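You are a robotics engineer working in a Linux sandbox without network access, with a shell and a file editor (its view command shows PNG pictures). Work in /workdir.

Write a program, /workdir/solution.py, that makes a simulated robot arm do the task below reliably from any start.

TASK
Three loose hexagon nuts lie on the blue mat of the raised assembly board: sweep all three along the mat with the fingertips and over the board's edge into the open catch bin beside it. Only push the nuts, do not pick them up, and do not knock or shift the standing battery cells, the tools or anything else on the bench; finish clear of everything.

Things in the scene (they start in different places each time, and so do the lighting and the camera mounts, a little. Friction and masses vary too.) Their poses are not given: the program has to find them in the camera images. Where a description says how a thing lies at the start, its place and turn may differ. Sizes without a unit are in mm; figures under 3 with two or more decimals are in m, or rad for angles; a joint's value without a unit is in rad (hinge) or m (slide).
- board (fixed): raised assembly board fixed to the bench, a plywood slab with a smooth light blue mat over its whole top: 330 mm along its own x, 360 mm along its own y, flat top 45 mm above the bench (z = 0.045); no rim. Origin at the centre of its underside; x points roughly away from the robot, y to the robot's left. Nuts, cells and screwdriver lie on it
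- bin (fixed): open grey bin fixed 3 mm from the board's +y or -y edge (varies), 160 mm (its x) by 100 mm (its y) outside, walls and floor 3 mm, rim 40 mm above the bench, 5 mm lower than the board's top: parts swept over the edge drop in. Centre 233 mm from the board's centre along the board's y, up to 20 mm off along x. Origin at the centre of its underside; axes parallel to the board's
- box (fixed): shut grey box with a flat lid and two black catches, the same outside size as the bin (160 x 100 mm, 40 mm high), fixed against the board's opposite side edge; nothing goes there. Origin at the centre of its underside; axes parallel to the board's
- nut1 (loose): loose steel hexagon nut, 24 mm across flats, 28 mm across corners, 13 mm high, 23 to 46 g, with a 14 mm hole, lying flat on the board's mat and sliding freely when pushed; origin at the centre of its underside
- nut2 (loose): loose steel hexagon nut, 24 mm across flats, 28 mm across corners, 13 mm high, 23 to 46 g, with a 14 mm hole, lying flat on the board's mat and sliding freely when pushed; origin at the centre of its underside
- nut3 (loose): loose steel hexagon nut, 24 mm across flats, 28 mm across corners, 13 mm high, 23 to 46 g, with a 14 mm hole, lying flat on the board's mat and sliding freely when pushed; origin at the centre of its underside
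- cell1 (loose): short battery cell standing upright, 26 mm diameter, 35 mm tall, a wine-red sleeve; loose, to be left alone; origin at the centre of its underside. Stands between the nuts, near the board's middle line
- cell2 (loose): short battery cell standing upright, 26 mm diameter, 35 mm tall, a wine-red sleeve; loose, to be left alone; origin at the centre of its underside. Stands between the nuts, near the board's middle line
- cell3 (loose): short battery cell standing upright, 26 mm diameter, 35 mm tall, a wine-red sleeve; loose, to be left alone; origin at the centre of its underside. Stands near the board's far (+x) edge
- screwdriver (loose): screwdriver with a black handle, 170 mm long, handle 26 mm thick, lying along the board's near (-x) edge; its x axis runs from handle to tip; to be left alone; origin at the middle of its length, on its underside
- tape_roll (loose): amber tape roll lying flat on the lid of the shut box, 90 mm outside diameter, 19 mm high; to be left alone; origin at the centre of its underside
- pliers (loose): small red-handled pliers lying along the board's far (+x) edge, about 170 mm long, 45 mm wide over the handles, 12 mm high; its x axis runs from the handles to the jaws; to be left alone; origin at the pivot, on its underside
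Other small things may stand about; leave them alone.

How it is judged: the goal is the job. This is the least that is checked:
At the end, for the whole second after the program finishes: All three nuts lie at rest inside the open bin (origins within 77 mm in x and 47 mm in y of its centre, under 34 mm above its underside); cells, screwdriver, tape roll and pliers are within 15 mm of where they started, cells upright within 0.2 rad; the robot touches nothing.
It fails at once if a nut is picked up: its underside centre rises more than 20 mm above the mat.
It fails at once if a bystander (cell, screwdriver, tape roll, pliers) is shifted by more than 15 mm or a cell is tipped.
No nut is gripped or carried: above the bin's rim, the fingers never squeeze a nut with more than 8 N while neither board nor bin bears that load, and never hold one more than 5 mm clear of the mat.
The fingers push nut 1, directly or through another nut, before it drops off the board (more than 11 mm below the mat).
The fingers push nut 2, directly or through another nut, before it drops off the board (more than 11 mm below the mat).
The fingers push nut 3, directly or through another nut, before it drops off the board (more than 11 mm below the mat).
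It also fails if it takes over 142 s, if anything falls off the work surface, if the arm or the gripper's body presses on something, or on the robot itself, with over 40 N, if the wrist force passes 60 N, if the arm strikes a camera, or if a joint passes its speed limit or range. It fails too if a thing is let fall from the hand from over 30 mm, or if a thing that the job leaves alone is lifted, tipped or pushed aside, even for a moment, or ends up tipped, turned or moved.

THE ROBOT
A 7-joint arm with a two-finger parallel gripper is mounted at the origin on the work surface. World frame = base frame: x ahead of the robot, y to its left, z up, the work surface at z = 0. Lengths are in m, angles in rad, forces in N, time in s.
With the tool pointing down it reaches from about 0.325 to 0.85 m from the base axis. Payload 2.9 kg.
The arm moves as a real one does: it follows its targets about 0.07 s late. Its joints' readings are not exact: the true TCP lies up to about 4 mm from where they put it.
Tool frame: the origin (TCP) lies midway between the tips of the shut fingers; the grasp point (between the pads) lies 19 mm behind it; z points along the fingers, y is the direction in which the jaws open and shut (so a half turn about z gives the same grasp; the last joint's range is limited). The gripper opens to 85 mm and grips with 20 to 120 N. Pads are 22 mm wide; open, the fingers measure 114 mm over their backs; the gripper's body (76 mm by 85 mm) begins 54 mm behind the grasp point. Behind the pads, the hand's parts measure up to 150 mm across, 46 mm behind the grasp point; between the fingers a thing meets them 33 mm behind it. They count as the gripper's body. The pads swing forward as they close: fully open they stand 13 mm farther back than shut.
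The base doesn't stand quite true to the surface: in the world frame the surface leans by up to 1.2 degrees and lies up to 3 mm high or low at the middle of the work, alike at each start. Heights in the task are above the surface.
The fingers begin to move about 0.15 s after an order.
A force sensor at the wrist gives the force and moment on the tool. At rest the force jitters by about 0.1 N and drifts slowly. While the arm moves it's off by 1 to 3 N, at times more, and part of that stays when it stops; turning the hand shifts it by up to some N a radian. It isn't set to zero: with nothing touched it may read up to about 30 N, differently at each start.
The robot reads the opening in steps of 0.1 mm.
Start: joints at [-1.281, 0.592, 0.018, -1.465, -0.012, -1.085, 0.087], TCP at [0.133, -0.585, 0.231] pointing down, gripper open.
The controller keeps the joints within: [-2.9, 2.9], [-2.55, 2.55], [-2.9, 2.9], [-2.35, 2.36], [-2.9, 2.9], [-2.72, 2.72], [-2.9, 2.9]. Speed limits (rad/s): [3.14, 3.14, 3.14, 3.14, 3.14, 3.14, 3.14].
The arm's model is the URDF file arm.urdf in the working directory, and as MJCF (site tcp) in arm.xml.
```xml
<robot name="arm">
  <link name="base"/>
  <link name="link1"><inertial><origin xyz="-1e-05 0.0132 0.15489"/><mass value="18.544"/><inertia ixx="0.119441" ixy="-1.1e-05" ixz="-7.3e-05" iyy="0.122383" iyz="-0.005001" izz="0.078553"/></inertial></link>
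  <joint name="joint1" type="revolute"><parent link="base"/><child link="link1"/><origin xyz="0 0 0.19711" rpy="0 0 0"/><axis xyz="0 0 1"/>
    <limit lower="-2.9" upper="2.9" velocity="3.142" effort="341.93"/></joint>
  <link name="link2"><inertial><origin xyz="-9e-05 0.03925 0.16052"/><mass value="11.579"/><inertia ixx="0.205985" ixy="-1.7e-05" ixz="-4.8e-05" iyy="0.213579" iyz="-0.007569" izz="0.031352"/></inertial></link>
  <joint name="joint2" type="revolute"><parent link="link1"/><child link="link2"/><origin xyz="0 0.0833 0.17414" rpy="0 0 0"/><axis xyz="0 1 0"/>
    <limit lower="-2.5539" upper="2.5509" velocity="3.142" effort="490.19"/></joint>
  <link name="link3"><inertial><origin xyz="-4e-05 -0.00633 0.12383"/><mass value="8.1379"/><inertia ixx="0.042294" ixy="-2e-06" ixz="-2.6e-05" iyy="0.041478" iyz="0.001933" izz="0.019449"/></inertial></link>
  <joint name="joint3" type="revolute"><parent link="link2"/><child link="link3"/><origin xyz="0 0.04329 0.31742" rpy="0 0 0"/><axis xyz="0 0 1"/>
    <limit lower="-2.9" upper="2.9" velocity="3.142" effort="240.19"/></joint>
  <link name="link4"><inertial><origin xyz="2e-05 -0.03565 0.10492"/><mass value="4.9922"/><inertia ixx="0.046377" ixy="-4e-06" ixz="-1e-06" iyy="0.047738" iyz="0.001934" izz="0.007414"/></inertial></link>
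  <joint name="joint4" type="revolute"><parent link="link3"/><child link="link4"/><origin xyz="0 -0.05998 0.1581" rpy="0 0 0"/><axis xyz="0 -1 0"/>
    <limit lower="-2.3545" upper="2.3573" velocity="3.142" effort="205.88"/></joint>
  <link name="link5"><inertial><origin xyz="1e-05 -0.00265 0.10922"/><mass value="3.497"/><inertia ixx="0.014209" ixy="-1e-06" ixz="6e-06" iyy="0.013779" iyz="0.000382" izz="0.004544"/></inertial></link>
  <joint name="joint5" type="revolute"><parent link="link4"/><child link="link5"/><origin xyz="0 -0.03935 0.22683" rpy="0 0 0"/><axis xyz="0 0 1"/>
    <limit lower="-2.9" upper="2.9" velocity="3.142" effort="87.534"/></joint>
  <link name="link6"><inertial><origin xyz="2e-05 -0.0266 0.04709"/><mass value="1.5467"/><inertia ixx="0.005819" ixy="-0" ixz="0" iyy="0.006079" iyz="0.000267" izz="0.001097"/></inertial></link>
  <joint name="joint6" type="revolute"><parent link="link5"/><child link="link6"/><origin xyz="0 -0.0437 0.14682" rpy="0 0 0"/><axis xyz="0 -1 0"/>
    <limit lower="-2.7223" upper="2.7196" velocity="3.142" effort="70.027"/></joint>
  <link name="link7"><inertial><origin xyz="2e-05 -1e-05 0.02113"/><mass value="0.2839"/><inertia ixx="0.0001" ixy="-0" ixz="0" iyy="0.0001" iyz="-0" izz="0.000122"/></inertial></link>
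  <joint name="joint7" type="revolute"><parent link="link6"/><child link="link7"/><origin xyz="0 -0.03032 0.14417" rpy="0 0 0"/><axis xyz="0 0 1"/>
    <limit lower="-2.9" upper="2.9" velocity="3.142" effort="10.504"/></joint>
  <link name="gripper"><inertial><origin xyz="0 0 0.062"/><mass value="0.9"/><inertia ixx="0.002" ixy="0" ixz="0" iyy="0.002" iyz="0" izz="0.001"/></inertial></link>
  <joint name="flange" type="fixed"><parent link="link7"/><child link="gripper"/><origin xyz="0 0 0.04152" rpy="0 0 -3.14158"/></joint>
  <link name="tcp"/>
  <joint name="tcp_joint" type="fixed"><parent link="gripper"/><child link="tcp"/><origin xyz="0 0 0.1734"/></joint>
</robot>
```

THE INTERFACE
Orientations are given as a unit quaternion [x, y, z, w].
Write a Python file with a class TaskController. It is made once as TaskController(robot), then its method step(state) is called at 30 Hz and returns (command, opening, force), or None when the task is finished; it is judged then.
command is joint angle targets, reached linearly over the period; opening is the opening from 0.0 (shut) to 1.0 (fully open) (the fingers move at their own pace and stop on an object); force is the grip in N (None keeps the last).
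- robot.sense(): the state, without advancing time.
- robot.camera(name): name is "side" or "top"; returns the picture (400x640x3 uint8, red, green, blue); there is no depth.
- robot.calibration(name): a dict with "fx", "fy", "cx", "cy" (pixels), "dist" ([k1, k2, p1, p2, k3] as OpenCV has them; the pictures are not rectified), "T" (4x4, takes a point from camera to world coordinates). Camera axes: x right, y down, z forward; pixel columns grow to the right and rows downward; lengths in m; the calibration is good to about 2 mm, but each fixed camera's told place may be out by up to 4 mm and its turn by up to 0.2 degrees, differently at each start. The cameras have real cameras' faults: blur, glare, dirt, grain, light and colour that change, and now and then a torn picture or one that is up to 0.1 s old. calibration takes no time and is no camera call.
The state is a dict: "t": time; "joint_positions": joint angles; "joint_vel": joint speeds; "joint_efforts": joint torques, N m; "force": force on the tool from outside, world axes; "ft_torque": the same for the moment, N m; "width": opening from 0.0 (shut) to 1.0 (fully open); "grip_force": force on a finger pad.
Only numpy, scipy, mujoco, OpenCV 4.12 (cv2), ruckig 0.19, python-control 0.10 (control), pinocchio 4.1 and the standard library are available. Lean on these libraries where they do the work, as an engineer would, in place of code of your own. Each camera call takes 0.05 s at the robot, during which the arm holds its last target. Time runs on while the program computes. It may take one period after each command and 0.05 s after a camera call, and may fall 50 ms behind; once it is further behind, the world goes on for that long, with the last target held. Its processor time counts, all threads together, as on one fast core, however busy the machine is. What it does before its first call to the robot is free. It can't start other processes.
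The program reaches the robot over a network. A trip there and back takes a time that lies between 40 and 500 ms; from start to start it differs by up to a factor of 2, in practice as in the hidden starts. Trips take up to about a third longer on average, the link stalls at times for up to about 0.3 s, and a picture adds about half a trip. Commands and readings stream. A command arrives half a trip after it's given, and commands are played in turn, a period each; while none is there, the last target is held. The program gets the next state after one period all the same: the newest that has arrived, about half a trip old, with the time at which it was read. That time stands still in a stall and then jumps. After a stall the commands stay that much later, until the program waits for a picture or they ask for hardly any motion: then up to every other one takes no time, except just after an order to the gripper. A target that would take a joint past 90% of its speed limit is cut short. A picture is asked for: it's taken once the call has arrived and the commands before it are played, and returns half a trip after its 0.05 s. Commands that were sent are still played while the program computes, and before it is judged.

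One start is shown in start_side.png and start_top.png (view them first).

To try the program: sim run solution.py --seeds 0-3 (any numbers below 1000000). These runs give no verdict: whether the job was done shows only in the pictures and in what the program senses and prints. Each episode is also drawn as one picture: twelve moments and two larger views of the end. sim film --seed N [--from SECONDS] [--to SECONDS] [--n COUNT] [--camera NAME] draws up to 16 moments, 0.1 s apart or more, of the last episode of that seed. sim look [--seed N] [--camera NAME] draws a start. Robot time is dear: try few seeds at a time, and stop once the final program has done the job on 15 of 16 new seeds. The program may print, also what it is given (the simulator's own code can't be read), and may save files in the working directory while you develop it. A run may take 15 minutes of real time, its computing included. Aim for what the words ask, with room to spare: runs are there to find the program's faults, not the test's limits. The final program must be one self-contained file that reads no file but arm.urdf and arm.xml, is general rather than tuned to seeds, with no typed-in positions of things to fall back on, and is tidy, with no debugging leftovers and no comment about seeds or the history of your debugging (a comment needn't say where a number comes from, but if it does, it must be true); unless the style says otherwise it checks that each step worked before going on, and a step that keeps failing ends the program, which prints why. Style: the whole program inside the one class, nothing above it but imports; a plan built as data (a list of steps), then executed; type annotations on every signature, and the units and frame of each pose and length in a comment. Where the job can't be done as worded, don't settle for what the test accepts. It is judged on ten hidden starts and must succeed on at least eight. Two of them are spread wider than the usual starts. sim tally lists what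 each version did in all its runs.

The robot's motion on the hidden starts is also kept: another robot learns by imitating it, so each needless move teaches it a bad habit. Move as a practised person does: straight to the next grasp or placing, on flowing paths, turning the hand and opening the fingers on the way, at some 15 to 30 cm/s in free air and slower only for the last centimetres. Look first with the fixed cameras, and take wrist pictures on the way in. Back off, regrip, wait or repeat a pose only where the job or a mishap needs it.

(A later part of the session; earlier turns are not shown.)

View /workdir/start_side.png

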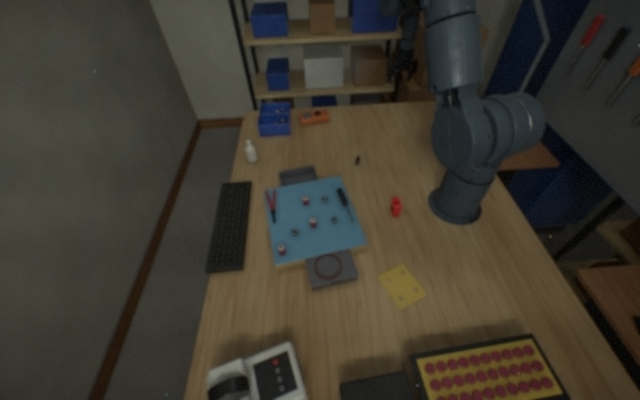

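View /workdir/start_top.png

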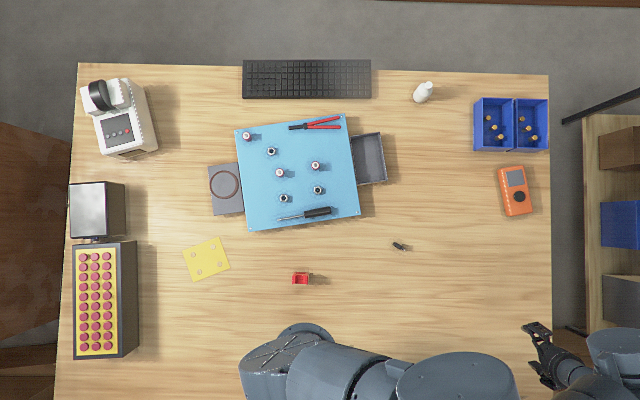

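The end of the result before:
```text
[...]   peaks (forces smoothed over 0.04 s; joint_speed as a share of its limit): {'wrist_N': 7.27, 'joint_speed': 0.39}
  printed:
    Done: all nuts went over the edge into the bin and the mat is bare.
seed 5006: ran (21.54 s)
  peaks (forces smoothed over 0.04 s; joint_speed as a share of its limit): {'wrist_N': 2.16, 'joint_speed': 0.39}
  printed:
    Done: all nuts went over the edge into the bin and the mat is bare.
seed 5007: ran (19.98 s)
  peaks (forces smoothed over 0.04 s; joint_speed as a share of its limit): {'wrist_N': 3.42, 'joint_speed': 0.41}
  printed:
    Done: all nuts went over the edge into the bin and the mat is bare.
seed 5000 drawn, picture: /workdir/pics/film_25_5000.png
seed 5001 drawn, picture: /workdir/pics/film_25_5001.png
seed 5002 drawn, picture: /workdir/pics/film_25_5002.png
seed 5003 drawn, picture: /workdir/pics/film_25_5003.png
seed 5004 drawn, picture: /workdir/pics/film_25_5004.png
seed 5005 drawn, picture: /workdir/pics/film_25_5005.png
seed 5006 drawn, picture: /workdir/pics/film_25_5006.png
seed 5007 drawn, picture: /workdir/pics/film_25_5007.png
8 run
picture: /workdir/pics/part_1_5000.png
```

```bash
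cd /workdir; sim run solution.py --seeds 5008-5015 | grep -v drawn; python -c "
import cv2;print(cv2.imread('pics/part_1_5000.png').shape)"
```

View /workdir/pics/part_1_5000.png

```text
seed 5008: ran (21.38 s)
  peaks (forces smoothed over 0.04 s; joint_speed as a share of its limit): {'wrist_N': 2.5, 'joint_speed': 0.26}
  printed:
    Done: all nuts went over the edge into the bin and the mat is bare.
seed 5009: ran (20.85 s, 0.07 s of it while the program computed)
  peaks (forces smoothed over 0.04 s; joint_speed as a share of its limit): {'wrist_N': 5.61, 'joint_speed': 0.26}
  printed:
    Done: all nuts went over the edge into the bin and the mat is bare.
seed 5010: ran (23.77 s, 0.05 s of it while the program computed)
  peaks (forces smoothed over 0.04 s; joint_speed as a share of its limit): {'wrist_N': 7.68, 'joint_speed': 0.3}
  printed:
    Done: all nuts went over the edge into the bin and the mat is bare.
seed 5011: ran (21.83 s, 0.06 s of it while the program computed)
  peaks (forces smoothed over 0.04 s; joint_speed as a share of its limit): {'wrist_N': 5.51, 'joint_speed': 0.24}
  printed:
    Done: all nuts went over the edge into the bin and the mat is bare.
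seed 5012: ran (20.49 s, 0.06 s of it while the program computed)
  peaks (forces smoothed over 0.04 s; joint_speed as a share of its limit): {'wrist_N': 3.7, 'joint_speed': 0.28}
  printed:
    Done: all nuts went over the edge into the bin and the mat is bare.
seed 5013: ran (17.67 s, 0.08 s of it while the program computed)
  peaks (forces smoothed over 0.04 s; joint_speed as a share of its limit): {'wrist_N': 7.19, 'joint_speed': 0.3}
  printed:
    Done: all nuts went over the edge into the bin and the mat is bare.
seed 5014: ran (22.16 s, 0.05 s of it while the program computed)
  peaks (forces smoothed over 0.04 s; joint_speed as a share of its limit): {'wrist_N': 7.25, 'joint_speed': 0.35}
  printed:
    Done: all nuts went over the edge into the bin and the mat is bare.
seed 5015: ran (21.47 s, 0.13 s of it while the program computed)
  peaks (forces smoothed over 0.04 s; joint_speed as a share of its limit): {'wrist_N': 7.0, 'joint_speed': 0.41}
  printed:
    Done: all nuts went over the edge into the bin and the mat is bare.
8 run
(450, 1200, 3)
```

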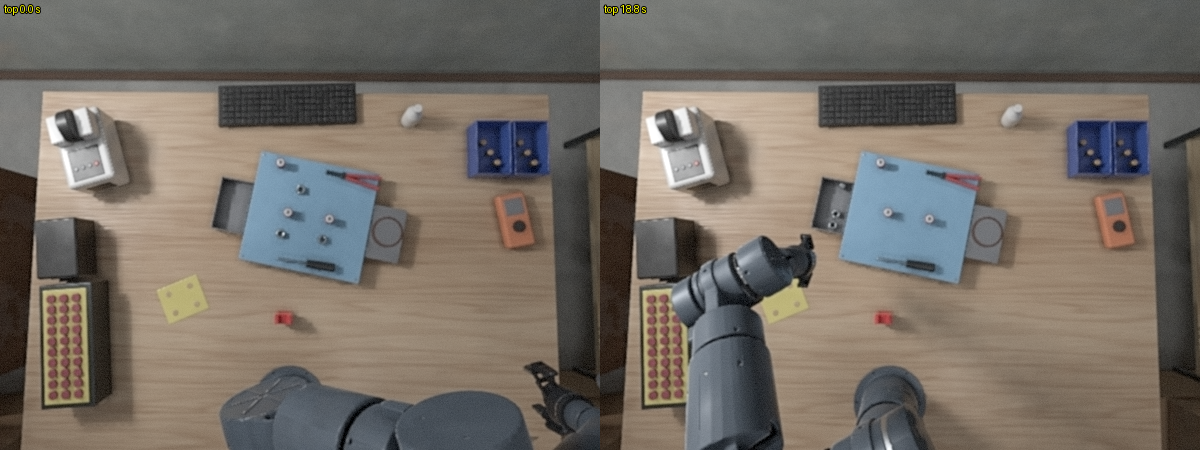

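```bash
cd /workdir; for s in $(seq 5000 5015); do f=$(sim film --seed $s --n 2 --camera top | awk '{print $2}'); cp $f looks/e$s.png; done
python - <<'E'
import cv2,numpy as np
T=[]
for s in range(5000,5016):
    im=cv2.imread(f'looks/e{s}.png');a,b=im[:,:600],im[:,600:]
    f=a.astype(float);m=((f[...,1]-f[...,2]>15)&(f[...,0]-f[...,2]>15)).astype(np.uint8);m[:,450:]=0;m[330:]=0;m[:110]=0
    n,l,st,ce=cv2.connectedComponentsWithStats(m);x,y=ce[1+st[1:,4].argmax()].astype(int)
    cr=lambda i:cv2.resize(i[y-72:y+72,x-108:x+108],None,fx=3,fy=3,interpolation=cv2.INTER_CUBIC)
    e=cr(b);e=np.clip(255*(e/255.)**.75,0,255).astype(np.uint8);d=np.clip(cv2.absdiff(cr(a),cr(b)).astype(int)*3,0,255).astype(np.uint8)
    cv2.putText(e,str(s),(5,20),0,.7,(0,255,255),2);T.append(np.hstack([e,cv2.resize(d,(340,432))]))
for j in range(2):cv2.imwrite(f'm{j}.png',np.vstack([np.hstack(T[8*j+2*r:8*j+2*r+2]) for r in range(4)]))
E
sim tally solution.py
```

View /workdir/m0.png

View /workdir/m1.png

```text
version 1, grab.py: 2 runs, on seeds 0-1; peak wrist force 0 N, highest fall 0 mm, largest shift of a thing to be left alone 0 mm
version 2, probe.py: 2 runs, on seeds 3-4; peak wrist force 54 N, highest fall 0 mm, largest shift of a thing to be left alone 0 mm
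version 3, ident.py: 1 runs, on seeds 5; peak wrist force 5 N, highest fall 0 mm, largest shift of a thing to be left alone 0 mm
version 4, dbg.py: 3 runs, on seeds 0-2; peak wrist force 7 N, highest fall 16 mm, largest shift of a thing to be left alone 0 mm
version 5, dbg.py: 4 runs, on seeds 18,39,71,139; peak wrist force 7 N, highest fall 13 mm, largest shift of a thing to be left alone 0 mm
version 6, dbg.py: 3 runs, on seeds 71,240,298; peak wrist force 7 N, highest fall 16 mm, largest shift of a thing to be left alone 0 mm
version 7, inj.py: 1 runs, on seeds 7; peak wrist force 10 N, highest fall 15 mm, largest shift of a thing to be left alone 0 mm
version 8, inj.py: 1 runs, on seeds 7; peak wrist force 10 N, highest fall 21 mm, largest shift of a thing to be left alone 0 mm
version 9, solution.py as it stands: 16 runs, on seeds 5000-5015; peak wrist force 8 N, highest fall 16 mm, largest shift of a thing to be left alone 0 mm
```

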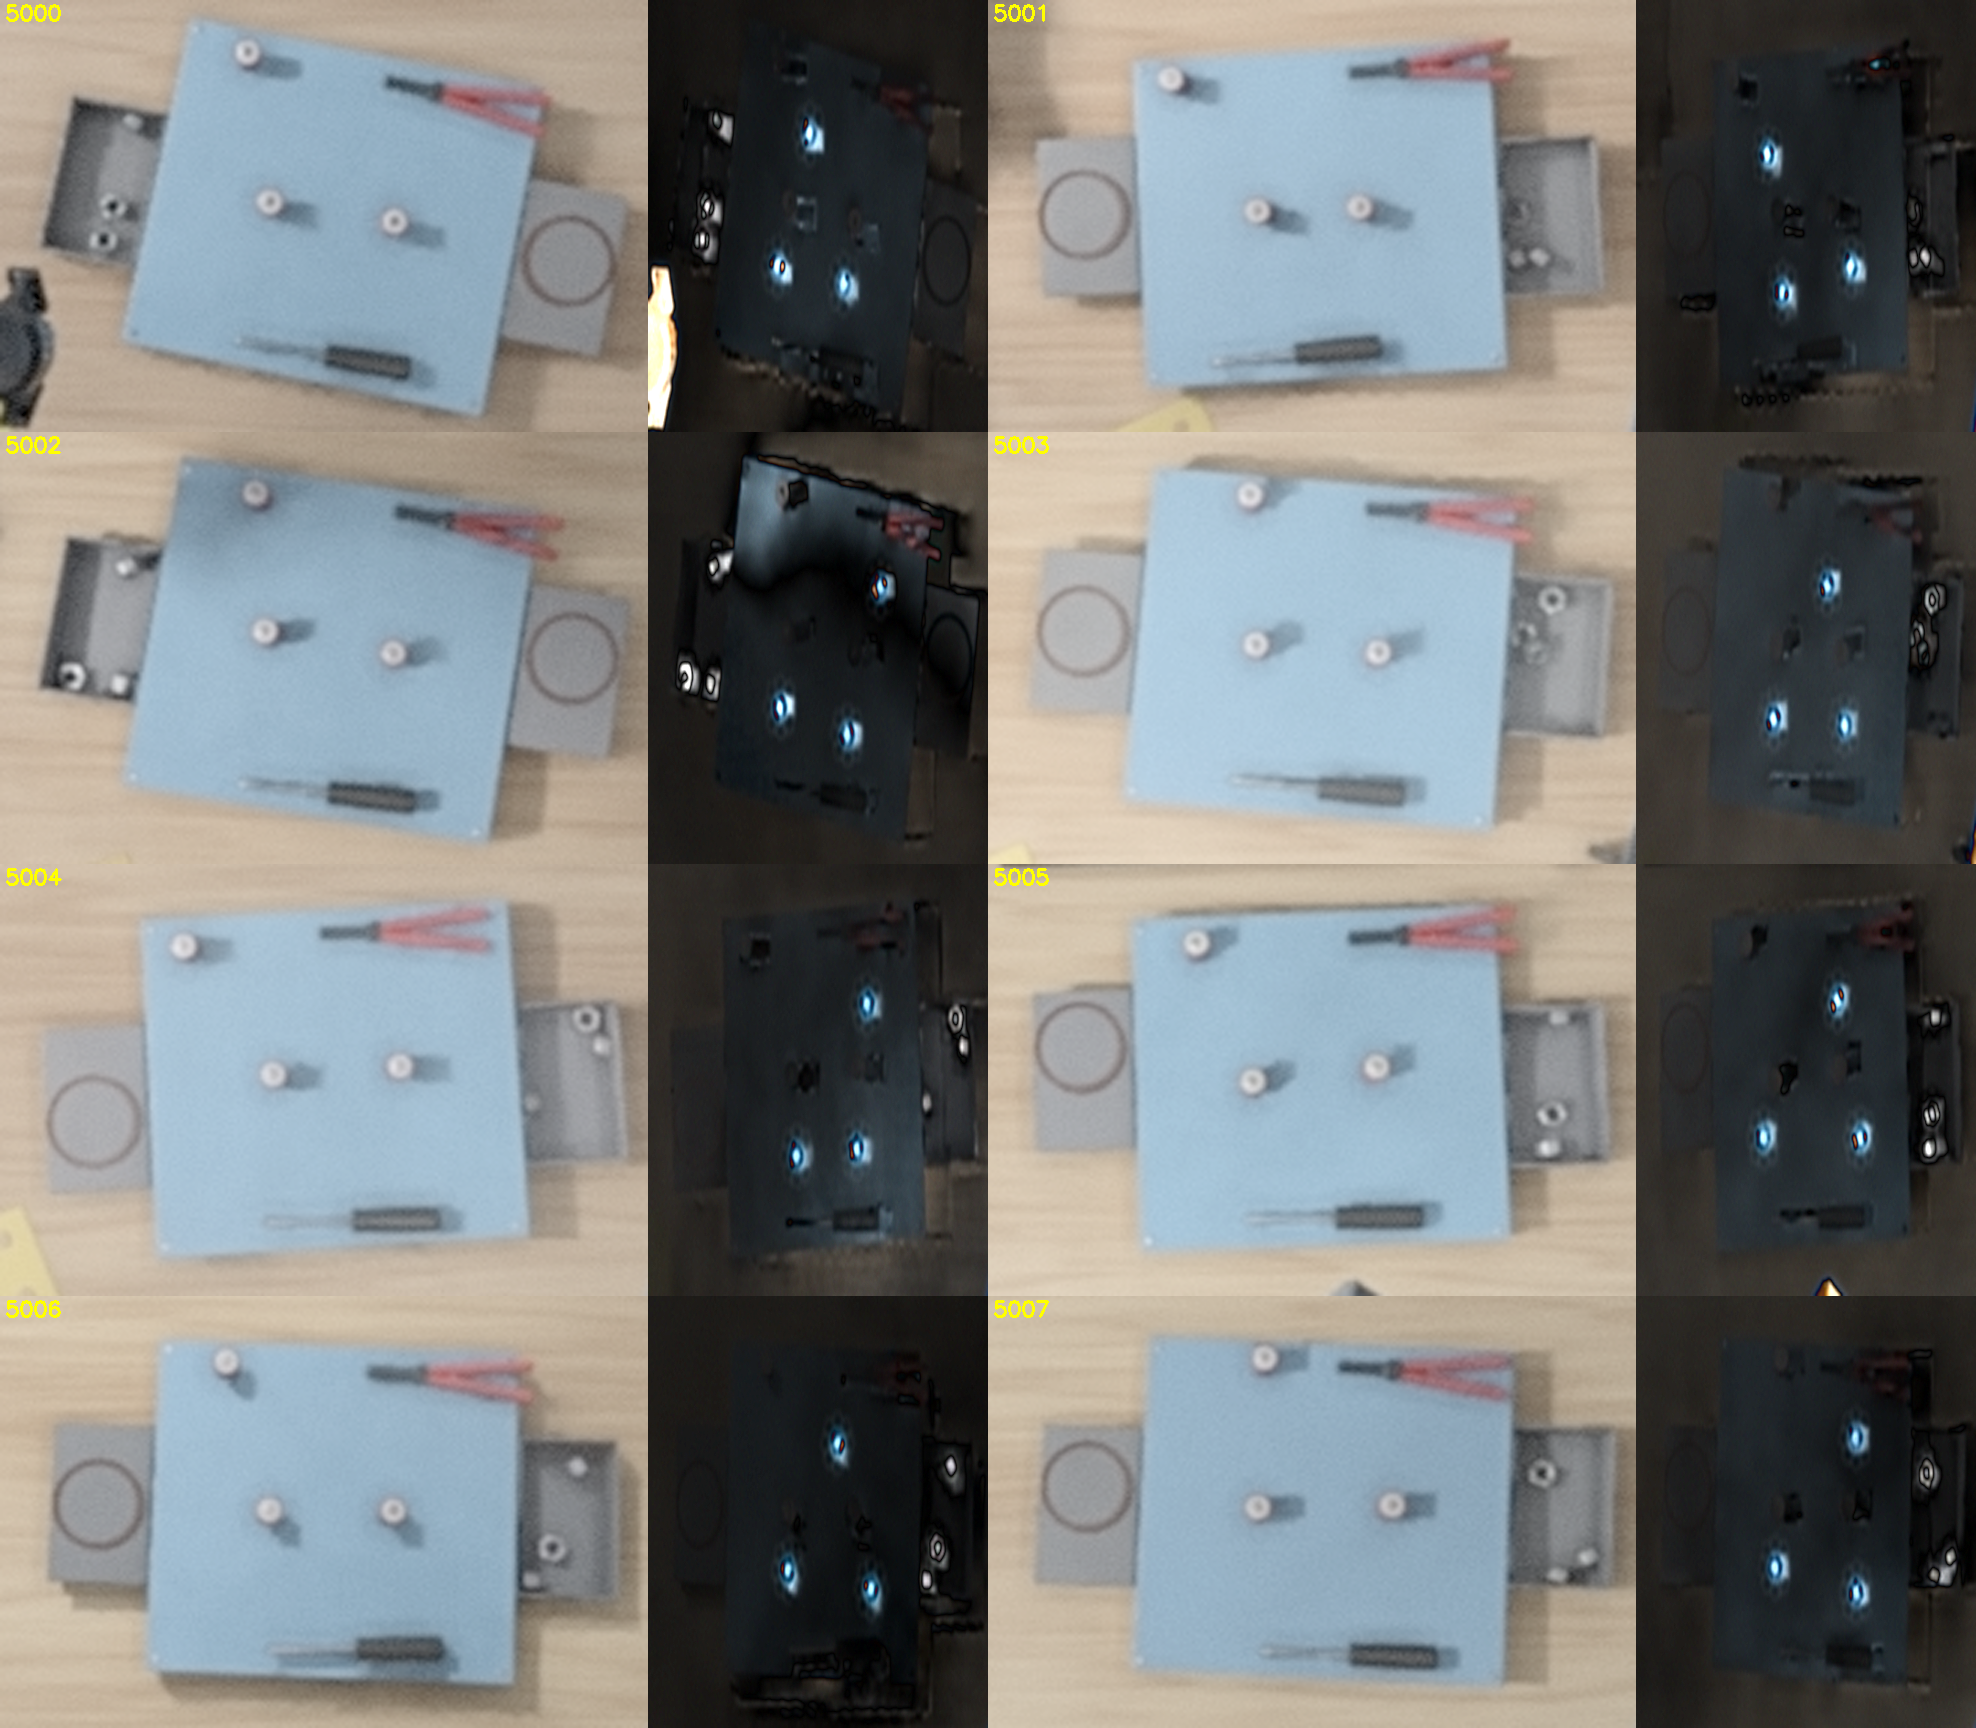

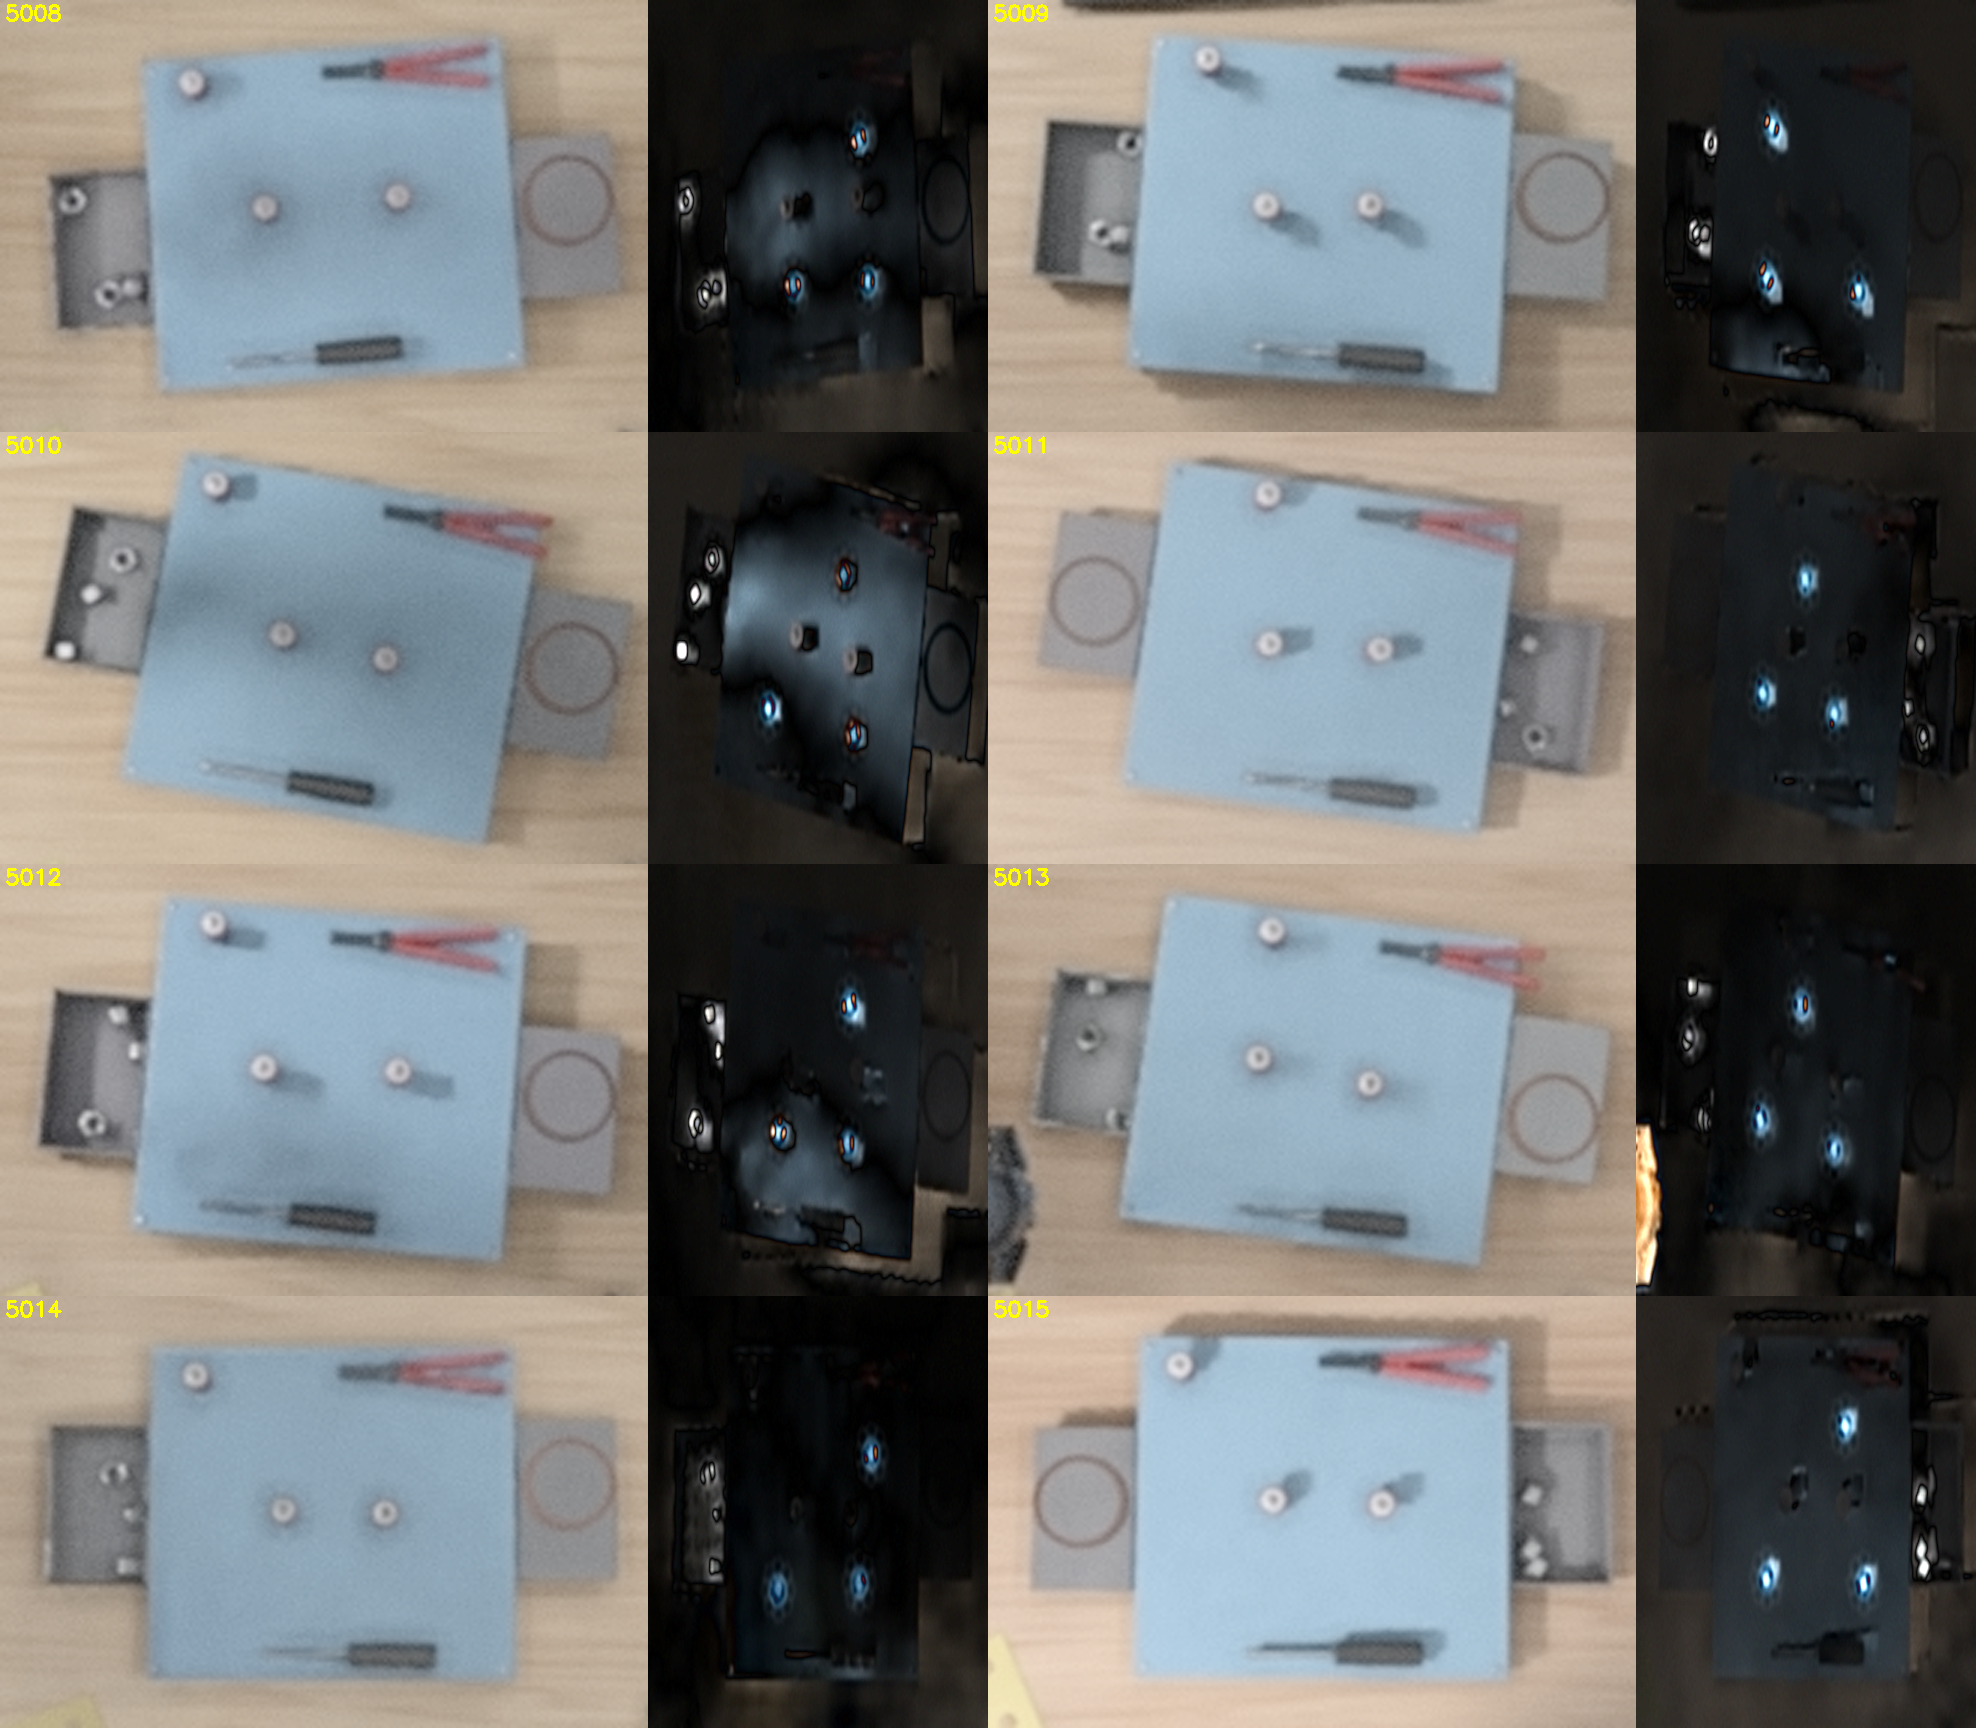

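```bash
cd /workdir; mkdir -p /tmp/scratch; for f in *; do case $f in solution.py|arm.urdf|arm.xml|start_*.png|pics) ;; *) mv "$f" /tmp/scratch/;; esac; done; ls; sim tally solution.py | tail -1
```

```text
arm.urdf
arm.xml
pics
solution.py
start_side.png
start_top.png
version 9, solution.py as it stands: 16 runs, on seeds 5000-5015; peak wrist force 8 N, highest fall 16 mm, largest shift of a thing to be left alone 0 mm
```

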